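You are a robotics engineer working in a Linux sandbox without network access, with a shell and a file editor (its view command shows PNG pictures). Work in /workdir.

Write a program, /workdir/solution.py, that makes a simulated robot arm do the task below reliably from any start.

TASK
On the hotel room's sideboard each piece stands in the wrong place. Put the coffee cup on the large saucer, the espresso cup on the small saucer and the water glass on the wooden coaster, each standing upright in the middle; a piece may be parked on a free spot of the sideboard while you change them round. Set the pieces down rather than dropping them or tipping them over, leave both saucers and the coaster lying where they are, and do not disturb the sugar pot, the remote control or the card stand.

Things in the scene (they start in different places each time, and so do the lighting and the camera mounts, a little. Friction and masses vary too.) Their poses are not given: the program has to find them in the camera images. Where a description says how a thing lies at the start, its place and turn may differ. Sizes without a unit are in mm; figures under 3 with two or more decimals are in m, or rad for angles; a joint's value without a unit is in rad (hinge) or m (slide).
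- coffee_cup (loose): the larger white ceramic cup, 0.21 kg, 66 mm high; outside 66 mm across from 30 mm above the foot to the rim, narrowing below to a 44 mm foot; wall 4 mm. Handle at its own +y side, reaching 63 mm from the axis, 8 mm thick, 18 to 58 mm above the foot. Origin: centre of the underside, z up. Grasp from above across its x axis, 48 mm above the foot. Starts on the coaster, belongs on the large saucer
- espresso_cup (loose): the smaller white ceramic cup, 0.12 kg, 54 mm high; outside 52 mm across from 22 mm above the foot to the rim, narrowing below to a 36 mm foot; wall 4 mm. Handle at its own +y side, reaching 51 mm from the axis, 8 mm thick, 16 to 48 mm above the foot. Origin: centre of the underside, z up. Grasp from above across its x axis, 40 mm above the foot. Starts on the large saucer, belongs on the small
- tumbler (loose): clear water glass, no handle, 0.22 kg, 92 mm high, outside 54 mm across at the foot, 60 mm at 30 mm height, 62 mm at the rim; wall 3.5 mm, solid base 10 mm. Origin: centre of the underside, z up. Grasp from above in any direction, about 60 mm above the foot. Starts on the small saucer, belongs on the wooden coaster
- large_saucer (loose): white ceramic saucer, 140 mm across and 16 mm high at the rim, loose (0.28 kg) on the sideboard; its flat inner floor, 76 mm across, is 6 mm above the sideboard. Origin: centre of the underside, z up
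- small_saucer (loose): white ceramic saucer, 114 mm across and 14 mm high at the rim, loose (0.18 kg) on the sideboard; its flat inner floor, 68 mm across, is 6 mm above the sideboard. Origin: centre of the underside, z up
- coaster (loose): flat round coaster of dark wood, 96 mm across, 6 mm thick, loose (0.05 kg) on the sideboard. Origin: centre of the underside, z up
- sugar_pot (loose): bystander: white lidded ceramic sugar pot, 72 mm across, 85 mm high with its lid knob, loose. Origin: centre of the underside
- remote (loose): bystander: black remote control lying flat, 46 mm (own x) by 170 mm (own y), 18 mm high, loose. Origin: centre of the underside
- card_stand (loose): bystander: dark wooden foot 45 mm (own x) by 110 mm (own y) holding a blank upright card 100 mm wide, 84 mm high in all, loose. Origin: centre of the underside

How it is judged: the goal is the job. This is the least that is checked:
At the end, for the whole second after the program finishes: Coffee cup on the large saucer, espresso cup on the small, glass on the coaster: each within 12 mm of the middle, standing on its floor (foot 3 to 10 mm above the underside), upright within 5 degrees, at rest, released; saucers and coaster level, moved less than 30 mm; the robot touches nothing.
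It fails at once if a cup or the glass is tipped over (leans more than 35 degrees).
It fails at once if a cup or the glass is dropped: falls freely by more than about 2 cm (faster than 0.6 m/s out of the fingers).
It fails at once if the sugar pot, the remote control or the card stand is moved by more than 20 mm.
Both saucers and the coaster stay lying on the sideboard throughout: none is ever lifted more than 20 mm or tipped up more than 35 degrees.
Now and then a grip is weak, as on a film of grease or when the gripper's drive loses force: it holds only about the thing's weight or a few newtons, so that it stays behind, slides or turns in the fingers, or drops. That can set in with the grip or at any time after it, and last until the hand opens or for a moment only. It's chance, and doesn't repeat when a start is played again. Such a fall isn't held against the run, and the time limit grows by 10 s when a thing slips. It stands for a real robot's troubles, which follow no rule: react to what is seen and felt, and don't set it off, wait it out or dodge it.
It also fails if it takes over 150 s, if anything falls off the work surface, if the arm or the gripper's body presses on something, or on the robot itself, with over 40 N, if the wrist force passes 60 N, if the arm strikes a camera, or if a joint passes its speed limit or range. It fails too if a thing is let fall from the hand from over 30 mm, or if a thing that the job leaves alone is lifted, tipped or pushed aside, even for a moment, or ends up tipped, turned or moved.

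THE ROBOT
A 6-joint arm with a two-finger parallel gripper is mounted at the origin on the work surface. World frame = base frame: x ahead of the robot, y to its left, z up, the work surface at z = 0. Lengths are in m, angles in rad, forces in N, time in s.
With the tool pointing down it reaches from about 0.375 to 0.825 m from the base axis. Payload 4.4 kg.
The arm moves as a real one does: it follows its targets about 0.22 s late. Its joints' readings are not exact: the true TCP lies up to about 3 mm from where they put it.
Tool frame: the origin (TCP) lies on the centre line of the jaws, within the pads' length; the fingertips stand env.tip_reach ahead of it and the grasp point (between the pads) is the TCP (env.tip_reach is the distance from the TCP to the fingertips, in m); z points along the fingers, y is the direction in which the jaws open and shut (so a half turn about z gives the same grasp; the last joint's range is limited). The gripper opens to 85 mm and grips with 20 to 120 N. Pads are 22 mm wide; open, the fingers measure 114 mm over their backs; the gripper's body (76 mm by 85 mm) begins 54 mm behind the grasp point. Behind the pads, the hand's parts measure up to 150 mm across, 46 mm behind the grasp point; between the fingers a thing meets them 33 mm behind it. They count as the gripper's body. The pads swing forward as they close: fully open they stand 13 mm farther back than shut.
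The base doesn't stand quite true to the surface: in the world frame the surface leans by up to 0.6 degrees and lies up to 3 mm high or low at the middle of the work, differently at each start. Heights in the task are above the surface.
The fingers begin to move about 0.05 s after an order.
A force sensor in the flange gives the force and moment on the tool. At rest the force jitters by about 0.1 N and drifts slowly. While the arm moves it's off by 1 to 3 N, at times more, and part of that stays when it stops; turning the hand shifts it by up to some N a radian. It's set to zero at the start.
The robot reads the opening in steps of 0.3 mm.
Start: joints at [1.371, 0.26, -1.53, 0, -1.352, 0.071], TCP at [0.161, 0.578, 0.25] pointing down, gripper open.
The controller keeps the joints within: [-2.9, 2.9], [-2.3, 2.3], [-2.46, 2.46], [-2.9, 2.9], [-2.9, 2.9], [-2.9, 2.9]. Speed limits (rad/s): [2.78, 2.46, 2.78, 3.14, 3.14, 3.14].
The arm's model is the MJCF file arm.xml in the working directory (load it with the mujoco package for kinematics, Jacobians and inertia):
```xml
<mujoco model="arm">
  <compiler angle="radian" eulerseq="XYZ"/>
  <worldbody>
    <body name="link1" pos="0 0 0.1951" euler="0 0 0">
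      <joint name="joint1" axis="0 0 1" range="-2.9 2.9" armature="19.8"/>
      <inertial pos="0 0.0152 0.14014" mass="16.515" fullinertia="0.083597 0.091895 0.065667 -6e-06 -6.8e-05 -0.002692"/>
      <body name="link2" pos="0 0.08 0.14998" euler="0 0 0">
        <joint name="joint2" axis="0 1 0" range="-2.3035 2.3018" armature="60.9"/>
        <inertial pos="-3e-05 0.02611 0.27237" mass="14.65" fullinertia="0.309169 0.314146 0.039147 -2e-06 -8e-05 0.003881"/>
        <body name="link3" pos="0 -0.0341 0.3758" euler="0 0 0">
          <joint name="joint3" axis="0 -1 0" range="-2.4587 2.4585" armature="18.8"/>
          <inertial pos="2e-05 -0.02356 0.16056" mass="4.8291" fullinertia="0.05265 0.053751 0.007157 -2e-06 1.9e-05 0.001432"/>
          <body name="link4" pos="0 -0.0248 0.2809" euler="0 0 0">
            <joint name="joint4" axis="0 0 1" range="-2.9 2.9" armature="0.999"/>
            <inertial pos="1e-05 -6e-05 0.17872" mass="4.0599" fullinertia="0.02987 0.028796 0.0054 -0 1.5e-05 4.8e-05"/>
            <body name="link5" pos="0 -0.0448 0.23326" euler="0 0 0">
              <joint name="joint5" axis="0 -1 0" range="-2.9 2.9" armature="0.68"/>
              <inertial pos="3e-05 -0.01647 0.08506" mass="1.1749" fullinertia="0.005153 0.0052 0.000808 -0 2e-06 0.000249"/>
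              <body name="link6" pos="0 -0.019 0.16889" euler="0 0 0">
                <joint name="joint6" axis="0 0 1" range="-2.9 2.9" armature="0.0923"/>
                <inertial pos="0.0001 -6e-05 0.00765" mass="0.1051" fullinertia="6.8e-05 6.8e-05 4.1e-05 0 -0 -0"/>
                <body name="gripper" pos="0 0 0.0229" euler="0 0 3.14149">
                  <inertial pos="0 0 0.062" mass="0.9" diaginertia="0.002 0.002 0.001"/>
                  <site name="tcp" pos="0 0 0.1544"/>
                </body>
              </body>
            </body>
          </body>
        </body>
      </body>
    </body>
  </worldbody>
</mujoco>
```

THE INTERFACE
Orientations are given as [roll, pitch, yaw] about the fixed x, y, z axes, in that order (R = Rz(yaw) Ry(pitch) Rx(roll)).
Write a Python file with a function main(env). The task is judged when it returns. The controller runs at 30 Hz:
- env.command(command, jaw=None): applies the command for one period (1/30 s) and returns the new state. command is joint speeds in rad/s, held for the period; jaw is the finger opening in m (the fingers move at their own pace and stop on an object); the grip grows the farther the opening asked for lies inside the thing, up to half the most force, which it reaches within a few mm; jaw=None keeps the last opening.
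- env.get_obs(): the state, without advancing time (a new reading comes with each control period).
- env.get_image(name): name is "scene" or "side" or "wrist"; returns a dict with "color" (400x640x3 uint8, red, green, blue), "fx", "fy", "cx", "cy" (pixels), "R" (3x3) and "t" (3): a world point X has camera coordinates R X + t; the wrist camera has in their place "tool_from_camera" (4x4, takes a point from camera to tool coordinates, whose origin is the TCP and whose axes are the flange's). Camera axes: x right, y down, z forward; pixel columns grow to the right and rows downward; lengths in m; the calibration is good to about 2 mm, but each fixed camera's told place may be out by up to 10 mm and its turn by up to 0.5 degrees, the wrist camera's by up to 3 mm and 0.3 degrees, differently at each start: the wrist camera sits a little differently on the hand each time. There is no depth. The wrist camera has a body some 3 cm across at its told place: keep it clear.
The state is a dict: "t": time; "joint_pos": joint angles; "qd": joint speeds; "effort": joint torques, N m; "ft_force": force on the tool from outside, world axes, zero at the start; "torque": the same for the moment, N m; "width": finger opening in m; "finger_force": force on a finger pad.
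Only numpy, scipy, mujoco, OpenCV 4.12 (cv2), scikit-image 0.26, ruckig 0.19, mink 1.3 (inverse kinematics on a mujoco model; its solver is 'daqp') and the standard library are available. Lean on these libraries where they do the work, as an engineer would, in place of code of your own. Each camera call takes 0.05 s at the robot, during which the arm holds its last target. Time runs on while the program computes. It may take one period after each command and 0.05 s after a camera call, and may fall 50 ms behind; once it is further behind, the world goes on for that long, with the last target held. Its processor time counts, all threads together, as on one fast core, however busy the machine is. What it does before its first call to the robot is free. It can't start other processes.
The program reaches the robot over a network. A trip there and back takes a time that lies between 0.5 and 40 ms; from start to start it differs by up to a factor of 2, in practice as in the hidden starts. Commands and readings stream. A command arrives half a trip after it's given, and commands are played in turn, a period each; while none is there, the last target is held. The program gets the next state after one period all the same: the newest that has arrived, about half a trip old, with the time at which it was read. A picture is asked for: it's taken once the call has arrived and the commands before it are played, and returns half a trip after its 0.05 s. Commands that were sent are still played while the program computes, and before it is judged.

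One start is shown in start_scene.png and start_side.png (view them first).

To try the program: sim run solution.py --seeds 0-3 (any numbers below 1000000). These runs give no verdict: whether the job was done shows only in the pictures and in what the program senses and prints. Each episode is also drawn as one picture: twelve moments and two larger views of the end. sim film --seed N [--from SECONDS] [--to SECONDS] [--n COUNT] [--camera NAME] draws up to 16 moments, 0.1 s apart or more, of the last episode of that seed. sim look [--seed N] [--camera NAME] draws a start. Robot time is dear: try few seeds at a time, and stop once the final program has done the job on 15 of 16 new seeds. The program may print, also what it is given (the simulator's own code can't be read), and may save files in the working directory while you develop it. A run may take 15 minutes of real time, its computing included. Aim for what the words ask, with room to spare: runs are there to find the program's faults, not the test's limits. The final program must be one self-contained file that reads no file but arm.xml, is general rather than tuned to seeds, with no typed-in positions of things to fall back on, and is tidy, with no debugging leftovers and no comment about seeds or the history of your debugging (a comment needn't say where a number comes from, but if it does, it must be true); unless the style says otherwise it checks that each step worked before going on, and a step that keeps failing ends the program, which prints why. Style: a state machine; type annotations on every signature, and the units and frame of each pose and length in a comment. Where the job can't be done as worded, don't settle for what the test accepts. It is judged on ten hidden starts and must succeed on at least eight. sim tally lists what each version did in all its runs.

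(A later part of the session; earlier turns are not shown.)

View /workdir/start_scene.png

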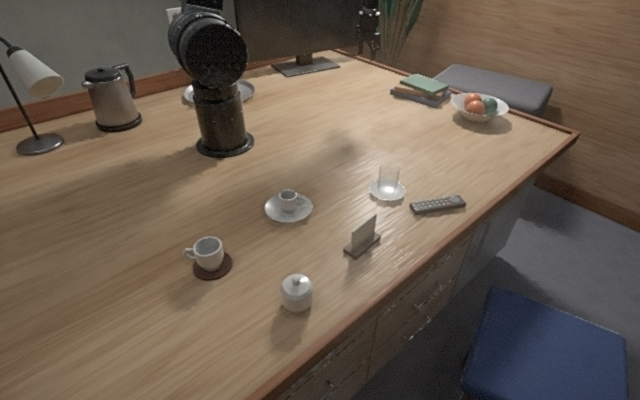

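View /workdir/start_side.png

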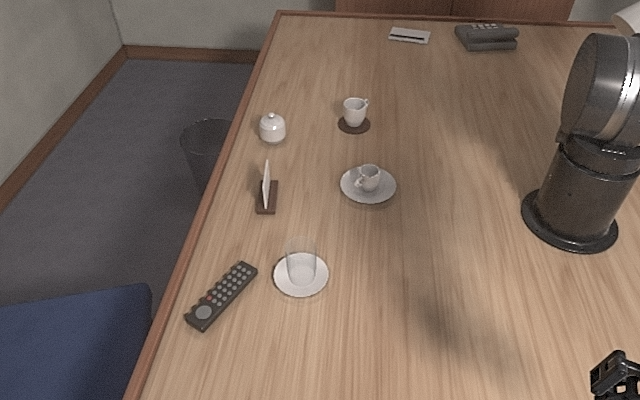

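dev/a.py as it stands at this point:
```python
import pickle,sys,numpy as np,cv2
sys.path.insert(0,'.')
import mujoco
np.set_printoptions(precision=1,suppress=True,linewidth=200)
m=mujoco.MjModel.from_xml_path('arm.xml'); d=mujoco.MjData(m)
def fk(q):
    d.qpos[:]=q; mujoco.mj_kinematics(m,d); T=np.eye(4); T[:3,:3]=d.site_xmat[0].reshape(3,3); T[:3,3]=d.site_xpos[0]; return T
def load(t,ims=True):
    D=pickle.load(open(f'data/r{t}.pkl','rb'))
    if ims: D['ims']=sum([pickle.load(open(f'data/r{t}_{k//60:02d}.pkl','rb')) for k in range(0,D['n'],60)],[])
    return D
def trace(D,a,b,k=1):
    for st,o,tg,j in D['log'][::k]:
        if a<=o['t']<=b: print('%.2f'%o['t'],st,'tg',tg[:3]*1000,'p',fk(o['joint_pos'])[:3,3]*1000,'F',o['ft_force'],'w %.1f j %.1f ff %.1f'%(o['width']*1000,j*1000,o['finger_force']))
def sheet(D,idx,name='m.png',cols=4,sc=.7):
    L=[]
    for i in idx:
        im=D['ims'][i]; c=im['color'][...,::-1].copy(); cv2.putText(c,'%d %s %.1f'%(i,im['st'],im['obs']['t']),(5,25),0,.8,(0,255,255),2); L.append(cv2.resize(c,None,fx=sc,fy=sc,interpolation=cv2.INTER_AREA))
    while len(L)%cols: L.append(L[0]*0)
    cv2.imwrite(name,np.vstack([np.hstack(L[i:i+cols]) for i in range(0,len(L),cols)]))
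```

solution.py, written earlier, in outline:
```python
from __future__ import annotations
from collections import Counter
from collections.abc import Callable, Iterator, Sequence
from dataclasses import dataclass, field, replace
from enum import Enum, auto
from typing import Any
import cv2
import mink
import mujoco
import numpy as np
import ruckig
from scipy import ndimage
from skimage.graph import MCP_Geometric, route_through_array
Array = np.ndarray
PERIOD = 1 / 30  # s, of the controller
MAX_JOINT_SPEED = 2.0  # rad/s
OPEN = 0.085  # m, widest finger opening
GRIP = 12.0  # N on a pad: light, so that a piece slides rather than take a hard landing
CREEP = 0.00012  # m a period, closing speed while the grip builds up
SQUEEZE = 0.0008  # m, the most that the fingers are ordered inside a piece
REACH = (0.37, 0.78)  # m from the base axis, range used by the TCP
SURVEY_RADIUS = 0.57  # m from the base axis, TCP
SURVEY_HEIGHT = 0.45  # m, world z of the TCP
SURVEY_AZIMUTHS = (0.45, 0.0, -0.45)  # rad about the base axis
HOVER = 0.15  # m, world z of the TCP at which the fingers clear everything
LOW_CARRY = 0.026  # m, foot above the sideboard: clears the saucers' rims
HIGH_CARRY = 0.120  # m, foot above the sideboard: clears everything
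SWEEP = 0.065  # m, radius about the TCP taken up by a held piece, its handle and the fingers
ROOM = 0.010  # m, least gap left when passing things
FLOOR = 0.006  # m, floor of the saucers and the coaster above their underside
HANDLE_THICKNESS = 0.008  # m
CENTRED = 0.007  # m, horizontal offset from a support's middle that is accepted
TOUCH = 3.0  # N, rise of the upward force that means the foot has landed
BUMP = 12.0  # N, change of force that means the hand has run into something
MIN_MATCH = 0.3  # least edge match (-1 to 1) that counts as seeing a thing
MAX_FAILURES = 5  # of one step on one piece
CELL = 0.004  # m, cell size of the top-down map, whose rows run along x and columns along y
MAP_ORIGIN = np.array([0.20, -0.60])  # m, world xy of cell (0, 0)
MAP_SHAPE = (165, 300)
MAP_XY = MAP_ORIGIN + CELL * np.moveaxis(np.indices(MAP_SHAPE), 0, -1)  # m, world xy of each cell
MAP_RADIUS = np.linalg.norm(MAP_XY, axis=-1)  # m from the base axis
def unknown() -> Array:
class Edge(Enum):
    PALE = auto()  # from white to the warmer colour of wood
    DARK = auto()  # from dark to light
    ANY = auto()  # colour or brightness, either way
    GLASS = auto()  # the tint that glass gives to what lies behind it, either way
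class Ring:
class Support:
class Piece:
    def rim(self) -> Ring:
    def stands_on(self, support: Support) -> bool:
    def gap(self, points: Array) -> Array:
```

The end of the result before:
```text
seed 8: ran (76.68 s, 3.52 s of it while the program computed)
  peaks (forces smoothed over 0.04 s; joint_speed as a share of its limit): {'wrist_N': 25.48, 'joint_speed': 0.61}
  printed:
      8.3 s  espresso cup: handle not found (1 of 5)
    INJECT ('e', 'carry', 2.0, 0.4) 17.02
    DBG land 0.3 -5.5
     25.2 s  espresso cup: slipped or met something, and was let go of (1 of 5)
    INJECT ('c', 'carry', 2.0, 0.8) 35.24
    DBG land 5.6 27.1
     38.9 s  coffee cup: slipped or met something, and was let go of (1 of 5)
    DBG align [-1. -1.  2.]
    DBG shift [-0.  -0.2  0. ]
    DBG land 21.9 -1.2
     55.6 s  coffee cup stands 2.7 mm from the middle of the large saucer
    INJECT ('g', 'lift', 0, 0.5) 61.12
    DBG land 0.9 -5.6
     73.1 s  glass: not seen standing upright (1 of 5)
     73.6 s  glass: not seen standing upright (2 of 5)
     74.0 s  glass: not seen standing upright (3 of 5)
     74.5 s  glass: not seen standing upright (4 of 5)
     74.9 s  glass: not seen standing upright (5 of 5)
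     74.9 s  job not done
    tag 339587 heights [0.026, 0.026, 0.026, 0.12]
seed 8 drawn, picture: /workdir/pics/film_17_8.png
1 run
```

```bash
cd /workdir; python - <<'E'
import sys; sys.path.insert(0,'dev')
from a import *
D=load(339587)
print([(n,round(t,1)) for n,t,_ in D['ev']])
trace(D,16.9,18.6,2); print(); trace(D,35.1,37.5,2); print(); trace(D,61,67,5)
for f in D['feet']:
    if 16.8<f[0]<18 or 35<f[0]<36.5 or f[0]>61: print('%.2f'%f[0],f[1],f[2],f[3]*1000,'%.2f'%f[4],f[5])
I=D['ims']; idx=[i for i,m in enumerate(I) if m['st'] in('inspect','verify') or 16.9<m['obs']['t']<18 or 35.2<m['obs']['t']<36.5 or m['obs']['t']>61]
print(idx); sheet(D,idx[:30],cols=5,sc=.6)
E
```

View /workdir/m.png

```text
[('survey', 0.1), ('choose', 5.1), ('inspect', 5.1), ('inspect', 8.3), ('grasp', 9.5), ('lift', 13.9), ('carry', 15.0), ('rescue', 17.4), ('set_down', 18.5), ('release', 23.5), ('verify', 25.2), ('choose', 25.2), ('inspect', 25.2), ('grasp', 27.2), ('lift', 32.0), ('carry', 33.2), ('rescue', 35.6), ('set_down', 36.7), ('release', 37.5), ('verify', 38.9), ('choose', 38.9), ('inspect', 38.9), ('grasp', 41.0), ('lift', 45.6), ('carry', 46.8), ('align', 50.6), ('set_down', 50.9), ('release', 54.1), ('verify', 55.5), ('choose', 55.6), ('inspect', 55.6), ('grasp', 57.2), ('lift', 61.0), ('rescue', 63.4), ('set_down', 63.8), ('release', 71.7), ('verify', 73.0), ('verify', 73.1), ('verify', 73.6), ('verify', 74.0), ('verify', 74.5)]
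16.93 carry tg [568.5 172.5  59. ] p [555.3 158.9  59.6] F [-1.8  5.1 -0.9] w 50.6 j 50.3 ff 13.3
17.05 carry tg [575.1 179.1  59. ] p [563.8 167.4  59.9] F [-1.4  4.6 -1. ] w 50.6 j 50.5 ff 13.3
17.12 carry tg [581.7 185.7  59. ] p [568.6 172.1  59.8] F [-1.9  5.  -1. ] w 50.6 j 50.7 ff 5.7
17.23 carry tg [588.3 192.4  59. ] p [577.  180.6  59.7] F [-2.6  4.1  0.8] w 50.6 j 50.7 ff 0.0
17.30 carry tg [594.8 199.   59. ] p [581.7 185.3  59.6] F [-2.2  3.9 -1. ] w 50.6 j 50.7 ff 0.6
17.42 rescue tg [581.7 185.3  59.6] p [590.  193.8  59.6] F [-1.4  4.4  1.3] w 50.6 j 50.7 ff 0.4
17.48 rescue tg [581.7 185.3  59.6] p [592.7 195.9  58.6] F [-0.5  4.9  0.9] w 50.6 j 50.7 ff 0.2
17.55 rescue tg [581.7 185.3  59.6] p [590.3 194.9  57.4] F [-1.8  4.4 -0.3] w 50.6 j 50.7 ff 0.0
17.62 rescue tg [581.7 185.3  59.6] p [585.6 192.6  56.9] F [-1.1  5.3  0.9] w 50.6 j 50.7 ff 1.2
17.68 rescue tg [581.7 185.3  59.6] p [581.4 189.7  57.8] F [-2.6  4.5 -1.7] w 50.6 j 50.7 ff 0.8
17.75 rescue tg [581.7 185.3  59.6] p [580.5 188.   59.9] F [-2.1  5.1 -1.6] w 50.6 j 50.7 ff 0.5
17.82 rescue tg [581.7 185.3  59.6] p [581.5 187.3  62.3] F [-2.   4.7 -1.1] w 50.6 j 50.7 ff 0.3
17.88 rescue tg [581.7 185.3  59.6] p [582.6 186.9  63.5] F [-1.8  4.3 -0.3] w 50.6 j 50.7 ff 0.2
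17.95 rescue tg [581.7 185.3  59.6] p [583.  186.6  63.5] F [-1.9  4.1 -0.6] w 50.6 j 50.7 ff 0.3
18.02 rescue tg [581.7 185.3  59.6] p [583.3 186.4  63.5] F [-1.9  4.6 -0.5] w 50.6 j 50.7 ff 0.3
18.08 rescue tg [581.7 185.3  59.6] p [583.5 186.3  63.5] F [-1.6  4.5 -0.9] w 50.6 j 50.7 ff 0.3
18.15 rescue tg [581.7 185.3  59.6] p [583.6 186.2  63.4] F [-2.  5. -0.] w 50.6 j 50.7 ff 0.3
18.22 rescue tg [581.7 185.3  59.6] p [583.5 186.2  63. ] F [-1.3  4.9  0.4] w 50.6 j 50.7 ff 0.3
18.28 rescue tg [581.7 185.3  59.6] p [583.3 186.1  62.3] F [-1.4  4.8  0. ] w 50.6 j 50.7 ff 0.2
18.35 rescue tg [581.7 185.3  59.6] p [583.  185.9  61.5] F [-1.8  5.1  0.4] w 50.6 j 50.7 ff 0.3
18.42 rescue tg [581.7 185.3  59.6] p [582.7 185.8  60.8] F [-1.4  4.8  0.4] w 50.6 j 50.7 ff 0.3
18.48 rescue tg [581.7 185.3  59.6] p [582.5 185.7  60.4] F [-1.5  4.4  0.6] w 50.6 j 50.7 ff 0.3
18.55 set_down tg [581.7 185.3  59.6] p [582.5 185.7  60.2] F [-1.4  4.9  0.8] w 50.6 j 50.7 ff 0.3

35.12 carry tg [ 483.  -228.2   70. ] p [ 491.2 -244.8   70.8] F [ 0.2  0.3 -3.1] w 64.3 j 63.9 ff 14.2
35.24 carry tg [ 478.9 -219.9   70. ] p [ 486.4 -233.9   70.5] F [-0.4  0.  -1.6] w 64.3 j 63.9 ff 14.2
35.31 carry tg [ 474.7 -211.5   70. ] p [ 483.3 -227.7   70.3] F [-0.6 -0.1 -1.4] w 64.3 j 64.3 ff 10.6
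35.43 carry tg [ 470.5 -203.2   70. ] p [ 477.7 -216.3   70.3] F [-0.3 -0.5 -1.1] w 64.3 j 64.4 ff 2.4
35.50 carry tg [ 466.1 -194.9   70. ] p [ 474.6 -210.4   70.4] F [ 0.6  0.3 -0.5] w 64.3 j 64.4 ff 0.0
35.62 carry tg [ 461.6 -186.8   70. ] p [ 469.8 -200.4   70.8] F [ 0.2 -0.8 -1.7] w 64.3 j 64.4 ff 0.5
35.68 rescue tg [ 473.3 -207.6   70.6] p [ 466.9 -195.6   71.1] F [-0.5  1.7 -1.5] w 64.3 j 64.4 ff 0.3
35.75 rescue tg [ 473.3 -207.6   70.6] p [ 467.  -195.6   72. ] F [-1.1  1.3 -1.5] w 64.3 j 64.3 ff 0.5
35.82 rescue tg [ 473.3 -207.6   70.6] p [ 469.1 -198.1   72.5] F [ 0.3  0.6 -1.8] w 64.3 j 64.3 ff 0.8
35.88 rescue tg [ 473.3 -207.6   70.6] p [ 472.  -201.7   72.4] F [0.6 0.6 0.4] w 64.3 j 64.3 ff 0.8
35.95 rescue tg [ 473.3 -207.6   70.6] p [ 474.2 -204.7   71.5] F [-0.1  0.4  0.4] w 64.3 j 64.3 ff 0.6
36.02 rescue tg [ 473.3 -207.6   70.6] p [ 474.8 -206.4   70.1] F [0.2 1.1 1. ] w 64.3 j 64.3 ff 0.6
36.08 rescue tg [ 473.3 -207.6   70.6] p [ 474.2 -207.    68.8] F [1.4 0.2 1.1] w 64.3 j 64.3 ff 0.4
36.15 rescue tg [ 473.3 -207.6   70.6] p [ 473.2 -207.    68.6] F [0.7 0.7 0.1] w 64.3 j 64.3 ff 0.3
36.22 rescue tg [ 473.3 -207.6   70.6] p [ 472.9 -207.1   68.6] F [0.9 1.  0.4] w 64.3 j 64.3 ff 0.3
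36.28 rescue tg [ 473.3 -207.6   70.6] p [ 472.7 -207.1   68.6] F [0.6 0.9 0.3] w 64.3 j 64.3 ff 0.4
36.35 rescue tg [ 473.3 -207.6   70.6] p [ 472.6 -207.1   68.6] F [0.9 1.1 0.5] w 64.3 j 64.3 ff 0.4
36.42 rescue tg [ 473.3 -207.6   70.6] p [ 472.4 -207.1   68.6] F [0.8 0.9 0.3] w 64.3 j 64.3 ff 0.4
36.48 rescue tg [ 473.3 -207.6   70.6] p [ 472.3 -207.1   68.7] F [ 0.1  0.9 -1.3] w 64.3 j 64.3 ff 0.4
36.55 rescue tg [ 473.3 -207.6   70.6] p [ 472.4 -207.2   69. ] F [-0.5  0.4 -1.3] w 64.3 j 64.3 ff 0.4
36.62 rescue tg [ 473.3 -207.6   70.6] p [ 472.7 -207.3   69.6] F [ 0.   0.2 -1.5] w 64.3 j 64.3 ff 0.5
36.68 rescue tg [ 473.3 -207.6   70.6] p [ 472.9 -207.4   70.1] F [-0.1  0.2 -1.5] w 64.3 j 64.3 ff 0.6
36.75 set_down tg [ 473.3 -207.6   70.6] p [ 473.1 -207.5   70.6] F [ 0.5  0.3 -1.3] w 64.3 j 64.3 ff 0.7
36.82 set_down tg [ 473.3 -207.6   70.6] p [ 473.4 -207.6   70.9] F [ 0.1  0.4 -1.9] w 64.3 j 64.3 ff 0.7
36.88 set_down tg [ 473.3 -207.6   70.6] p [ 473.9 -207.8   71.3] F [-0.3  0.7 -1.5] w 64.3 j 64.3 ff 0.7
36.95 set_down tg [ 473.3 -207.6   70.1] p [ 474.2 -207.9   71.5] F [-0.2  0.1 -0.9] w 64.3 j 64.3 ff 0.8
37.02 set_down tg [ 473.3 -207.6   69.6] p [ 474.3 -207.9   71.6] F [-0.2  0.3 -1.1] w 64.3 j 64.3 ff 0.7
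37.08 set_down tg [ 473.3 -207.6   69. ] p [ 474.3 -207.9   71.6] F [-0.4  0.2 -1.1] w 64.3 j 64.3 ff 0.7
37.15 set_down tg [ 473.3 -207.6   68.5] p [ 474.3 -207.9   71.6] F [-0.1  0.2 -1.3] w 64.3 j 64.3 ff 0.8
37.22 set_down tg [ 473.3 -207.6   68. ] p [ 474.3 -207.9   71.6] F [ 0.   0.  -0.9] w 64.3 j 64.3 ff 0.8
37.28 set_down tg [ 473.3 -207.6   67.4] p [ 474.3 -208.    71.6] F [-0.2  0.6 -1.1] w 64.3 j 64.3 ff 0.8
37.35 set_down tg [ 473.3 -207.6   66.9] p [ 474.2 -208.3   71.6] F [-0.4  0.2 -1.3] w 64.3 j 64.3 ff 0.7
37.42 set_down tg [ 473.3 -207.6   66.4] p [ 474.2 -208.3   71.6] F [-0.4  0.4 -1.4] w 64.3 j 64.3 ff 0.7
37.48 set_down tg [ 473.3 -207.6   65.8] p [ 474.9 -208.5   71.4] F [-0.3  0.3  1.8] w 64.3 j 64.3 ff 1.5

61.15 lift tg [475.  292.5  73. ] p [475.5 292.6  73.3] F [-3.6  4.  15.7] w 62.6 j 62.5 ff 11.3
61.37 lift tg [475.  292.5  77.1] p [475.5 292.6  73.3] F [-2.7  4.9  9. ] w 62.6 j 62.8 ff 5.6
61.58 lift tg [475.  292.5  89. ] p [474.7 292.   73.7] F [-2.   5.6 -4. ] w 63.0 j 62.9 ff 3.3
61.85 lift tg [475.  292.5 102.3] p [471.6 290.   89. ] F [-1.8  5.5 -3.2] w 63.0 j 63.0 ff 2.2
62.07 lift tg [475.  292.5 115.7] p [475.5 293.1 107.3] F [-1.3  4.6 -2.8] w 63.0 j 63.0 ff 1.7
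62.29 lift tg [475.  292.5 129. ] p [474.9 292.7 118.7] F [-1.5  6.2 -3.1] w 63.0 j 63.0 ff 1.4
62.51 lift tg [475.  292.5 142.3] p [475.2 292.8 131.3] F [-1.2  5.3 -3.1] w 63.0 j 63.1 ff 1.2
62.77 lift tg [475.  292.5 155.7] p [475.2 292.9 147.4] F [-1.5  4.5 -3.1] w 63.0 j 63.1 ff 1.3
62.99 lift tg [475.  292.5 169. ] p [475.2 292.8 159.8] F [-1.8  5.2 -2.6] w 63.0 j 63.1 ff 1.2
63.21 lift tg [475.  292.5 182. ] p [475.3 292.9 172.4] F [-1.6  5.4 -3.2] w 63.0 j 63.1 ff 1.1
63.42 lift tg [475.  292.5 188.6] p [475.5 293.1 183.8] F [-1.6  5.  -1.5] w 63.0 j 63.1 ff 0.4
63.65 rescue tg [475.  292.5 188.9] p [475.5 293.1 189. ] F [-0.9  5.2 -0.1] w 63.0 j 63.1 ff 0.0
63.82 set_down tg [475.  292.5 188.9] p [475.1 292.8 189.1] F [-1.2  5.6 -0.5] w 63.0 j 63.1 ff 0.0
63.98 set_down tg [475.  292.5 188.7] p [475.1 292.5 189.1] F [-1.3  5.3 -0.6] w 63.0 j 63.1 ff 0.0
64.15 set_down tg [475.  292.5 184.3] p [475.2 292.3 189.1] F [-1.7  5.7 -0.2] w 63.0 j 63.1 ff 0.0
64.32 set_down tg [475.  292.5 174.3] p [476.3 293.1 189.1] F [-1.8  5.1 -0.1] w 63.0 j 63.1 ff 0.0
64.48 set_down tg [475.  292.5 158.7] p [479.6 295.4 182.6] F [-0.   5.6  1.4] w 63.0 j 63.0 ff 0.0
64.65 set_down tg [475.  292.5 142.7] p [476.3 293.  161.6] F [-1.1  5.5  0.7] w 63.0 j 63.0 ff 0.0
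64.82 set_down tg [475.  292.5 131.4] p [474.6 291.8 143.2] F [-1.   6.3  0.1] w 63.0 j 63.0 ff 0.0
64.98 set_down tg [475.  292.5 123.4] p [475.3 292.3 132.8] F [-1.1  5.1  0.5] w 63.0 j 63.0 ff 0.0
65.15 set_down tg [475.  292.5 117.8] p [475.7 292.6 125.6] F [-1.7  5.4  0.5] w 63.0 j 63.0 ff 0.0
65.32 set_down tg [475.  292.5 113.7] p [475.6 292.5 119.5] F [-1.2  5.4  0.1] w 63.0 j 63.0 ff 0.0
65.48 set_down tg [475.  292.5 110.9] p [475.5 292.4 114.9] F [-1.3  6.1  0.4] w 63.0 j 63.0 ff 0.0
65.65 set_down tg [475.  292.5 108.9] p [475.5 292.5 111.9] F [-1.   5.4  0.6] w 63.0 j 62.9 ff 0.0
65.82 set_down tg [475.  292.5 107.4] p [475.6 292.5 109.9] F [-1.2  5.5  0.2] w 63.0 j 62.9 ff 0.0
65.98 set_down tg [475.  292.5 106.1] p [475.8 292.2 108.3] F [-1.   5.1  0.4] w 63.0 j 62.9 ff 0.0
66.15 set_down tg [475.  292.5 104.8] p [475.8 292.2 106.9] F [-1.6  5.4  0.1] w 63.0 j 62.9 ff 0.0
66.32 set_down tg [475.  292.5 103.4] p [475.8 292.2 105.5] F [-1.3  5.7  0.4] w 63.0 j 62.9 ff 0.0
66.48 set_down tg [475.  292.5 102.1] p [475.5 292.6 104.1] F [-1.1  5.5  0.7] w 63.0 j 62.9 ff 0.0
66.65 set_down tg [475.  292.5 100.8] p [475.4 292.7 102.8] F [-0.8  5.3  0.2] w 63.0 j 62.8 ff 0.0
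66.82 set_down tg [475.  292.5  99.4] p [475.4 292.7 101.4] F [-0.9  5.1  0.3] w 63.0 j 62.8 ff 0.0
66.98 set_down tg [475.  292.5  98.1] p [475.4 292.8 100.1] F [-1.1  5.   0.1] w 63.0 j 62.8 ff 0.0
16.93 carry espresso cup [ 0.  -1.5 31. ] 0.76 22
16.93 carry espresso cup [ 0.  -1.5 31. ] 0.76 22
17.12 carry espresso cup [ 0.  -1.5 31. ] 0.77 23
17.12 carry espresso cup [ 0.  -1.5 31. ] 0.77 23
17.30 carry espresso cup [ 2.  -0.5 33. ] 0.17 24
17.30 carry espresso cup [ 2.  -1.5 59. ] 0.80 24
35.16 carry coffee cup [-1.5 -1.5 43. ] 0.70 43
35.16 carry coffee cup [-1.5 -1.5 43. ] 0.70 43
35.34 carry coffee cup [-1.5 -1.5 43. ] 0.70 44
35.34 carry coffee cup [-1.5 -1.5 43. ] 0.70 44
35.53 carry coffee cup [ 0.5 -2.5 43. ] 0.38 45
35.53 carry coffee cup [-2.5 -1.5 61. ] 0.67 45
61.02 grasp glass [-2. -1. 71.] 0.65 80
61.22 lift glass [-2. -1. 71.] 0.65 81
61.22 lift glass [-2. -1. 71.] 0.65 81
61.40 lift glass [-2. -1. 71.] 0.65 82
61.40 lift glass [-2. -1. 71.] 0.65 82
61.58 lift glass [-1. -1. 69.] 0.64 83
61.58 lift glass [-1. -1. 69.] 0.64 83
61.77 lift glass [-2. -1. 71.] 0.66 84
61.77 lift glass [-2. -1. 71.] 0.66 84
61.95 lift glass [-4. -1. 75.] 0.51 85
61.95 lift glass [-4.  0. 77.] 0.53 85
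62.13 lift glass [ 0. -2. 67.] 0.52 86
62.13 lift glass [ 0. -2. 67.] 0.52 86
62.33 lift glass [-2. -1. 71.] 0.64 87
62.33 lift glass [-2. -1. 71.] 0.64 87
62.51 lift glass [-1. -1. 69.] 0.64 88
62.51 lift glass [-1. -1. 69.] 0.64 88
62.69 lift glass [-1. -1. 69.] 0.63 89
62.69 lift glass [-1. -1. 69.] 0.63 89
62.88 lift glass [ 0. -2. 67.] 0.64 90
62.88 lift glass [ 0. -2. 67.] 0.64 90
63.06 lift glass [-1. -1. 69.] 0.65 91
63.06 lift glass [-1. -1. 69.] 0.65 91
63.24 lift glass [-2. -1. 73.] 0.64 92
63.24 lift glass [-2. -1. 73.] 0.64 92
63.42 lift glass [ 0.  0. 69.] 0.22 93
63.42 lift glass [  0.  -1. 101.] 0.50 93
[4, 5, 22, 23, 24, 25, 26, 43, 44, 45, 46, 47, 78, 79, 80, 81, 82, 83, 84, 85, 86, 87, 88, 89, 90, 91, 92, 93, 94, 95, 96, 97, 98]
```

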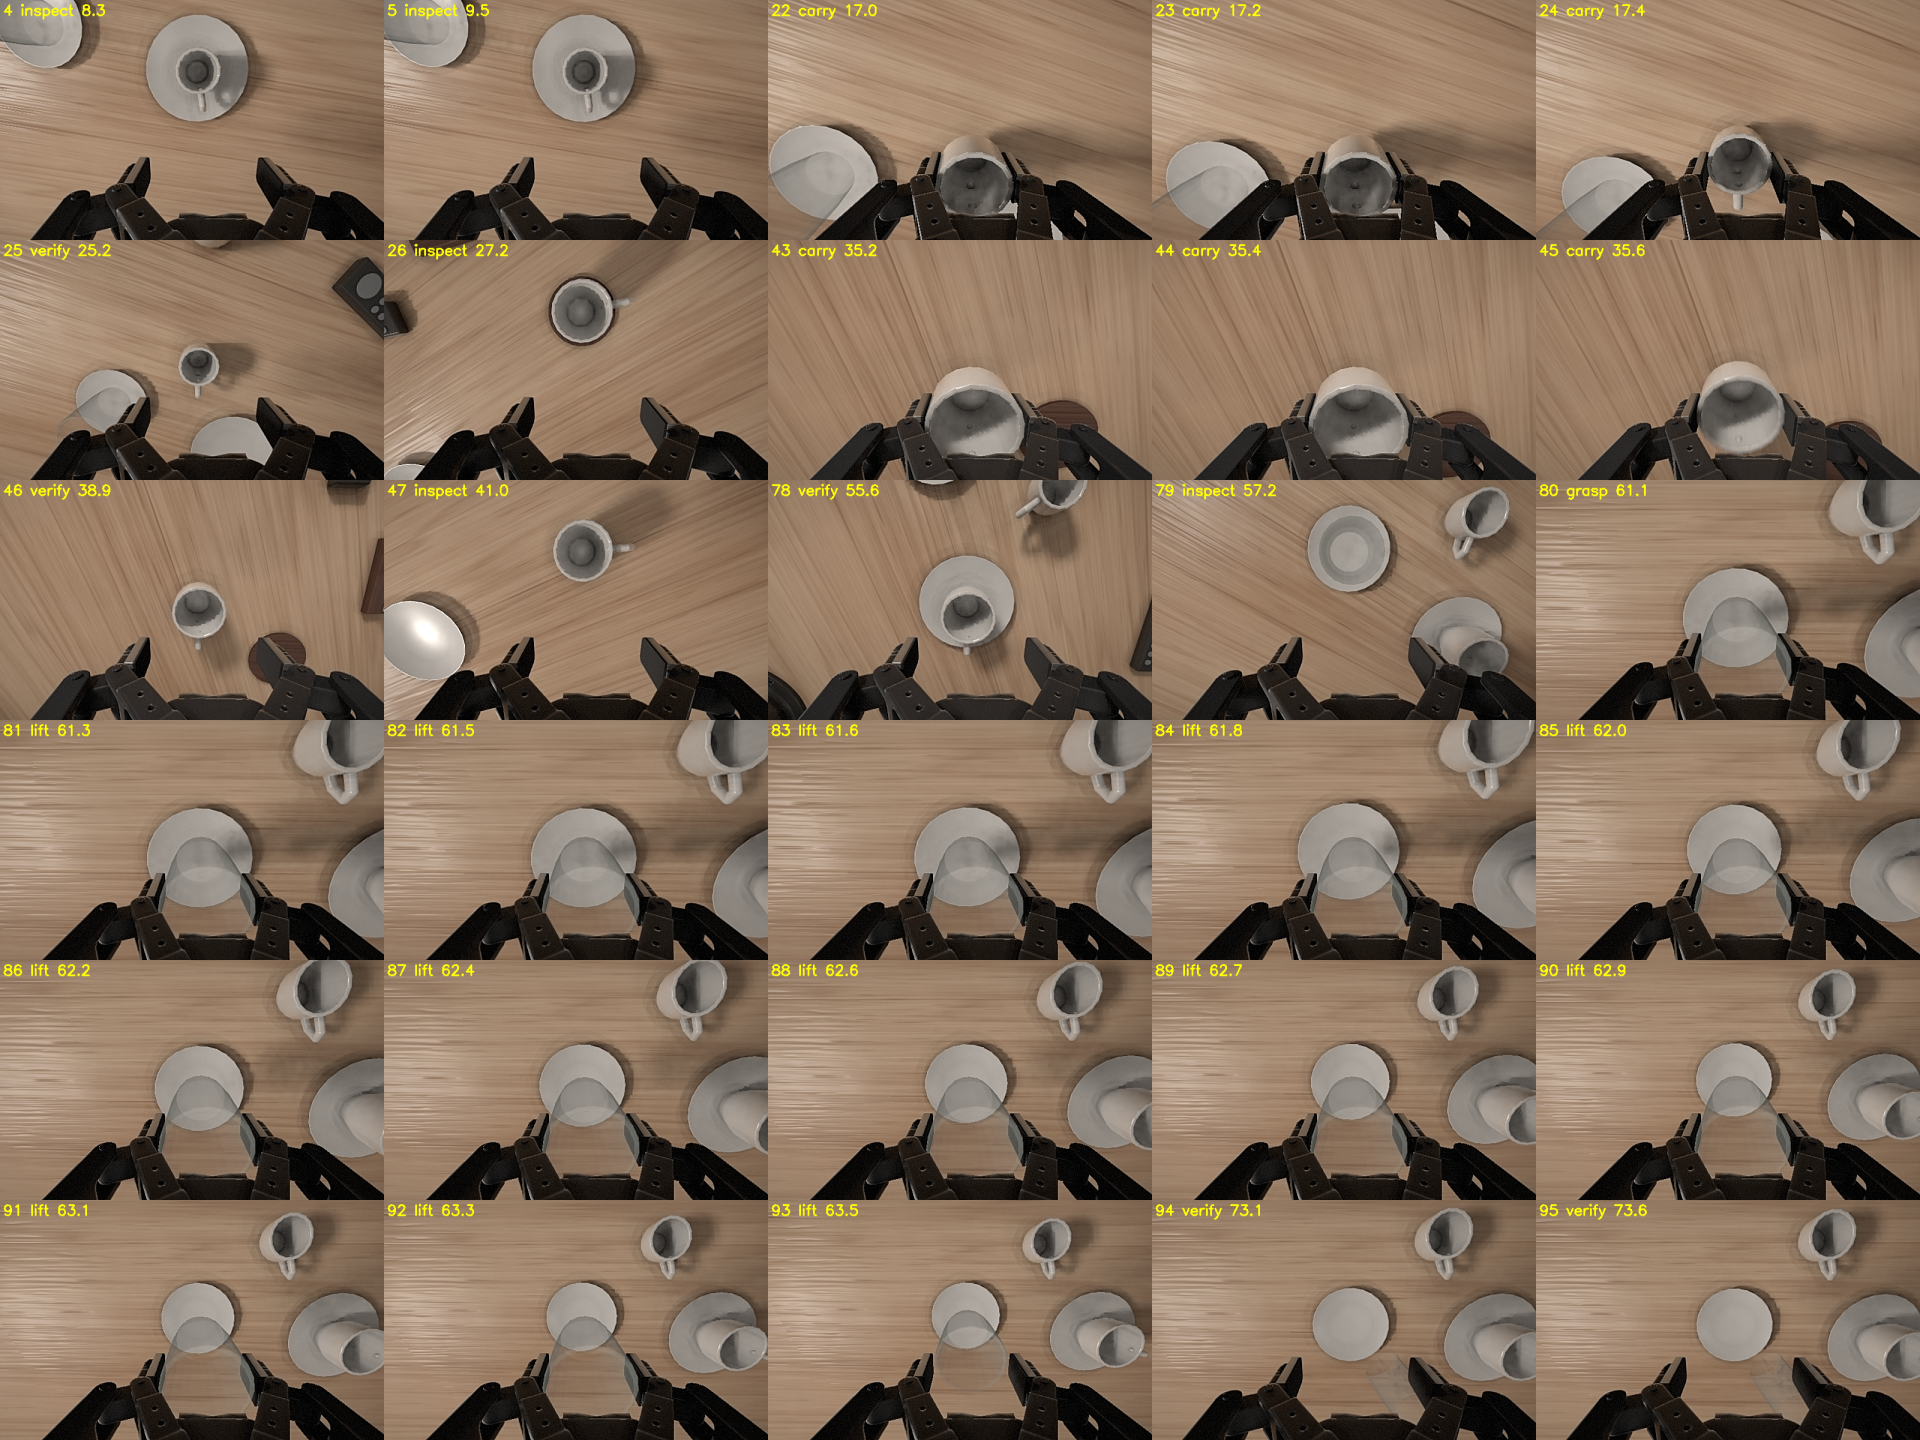

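```bash
cd /workdir; python - <<'E'
import sys; sys.path[:0]=['.','dev']
from a import *
import solution as S
from solution import *
D=load(339587); sup,pcs=make_things(); p=pcs[0]; rng=np.random.default_rng(0)
for i in (4,5):
    im=D['ims'][i]; T=fk(im['obs']['joint_pos']); v=View(im,T,.8); g=(T@im['tool_from_camera'])[:3,3]*[1,1,0]
    s=locate([v],[sup[0].rim],g,.02,.006); print(s*1e3)
    for k in range(6):
        f=locate([v],p.rings,s+[0,0,FLOOR]+rng.uniform(-.002,.002,3)*(k>0),.015,.006); p.position=np.append(f[:2],s[2]+FLOOR)
        print((f-s)*1e3,'%.2f'%best_match([v],p.rings,f[None],circle(96))[1],find_handle(v,p))
    for dx in (-2,-1,0,1,2):
        r=[]
        for dy in (-2,-1,0,1,2):
            p.position=np.append(f[:2]+np.array([dx,dy])*1e-3,s[2]+FLOOR); h=find_handle(v,p); r.append(h and round(h,2))
        print(r)
E
```

```text
[449.1  80.8   1. ]
[1.  0.5 0. ] 0.64 None
[1.1 0.8 1.7] 0.63 None
[0.9 0.4 0.2] 0.64 None
[0.7 0.8 1. ] 0.64 3.4557519189487724
[0.9 0.6 1.9] 0.64 3.4557519189487724
[0.7 0.5 0.2] 0.64 None
[None, None, None, None, None]
[3.63, 3.67, 3.46, None, None]
[3.63, 3.42, None, 3.49, 3.49]
[3.39, 3.39, 3.46, 3.46, 3.49]
[3.6, 3.63, 3.42, 3.46, None]
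[449.6  80.4   1. ]
[1. 1. 4.] 0.63 3.420845333908886
[ 1.   0.7 -0.4] 0.62 3.420845333908886
[1. 1. 3.] 0.63 3.420845333908886
[0.9 0.7 1.6] 0.63 3.420845333908886
[0.8 1.1 1.5] 0.63 3.420845333908886
[0.9 1.1 2.2] 0.63 3.4557519189487724
[None, None, 3.46, 3.49, 3.53]
[3.39, 3.42, 3.46, None, 3.49]
[3.39, 3.42, 3.46, 3.46, 3.49]
[3.39, 3.39, 3.42, 3.46, 3.49]
[3.35, 3.39, 3.42, 3.46, 3.77]
```

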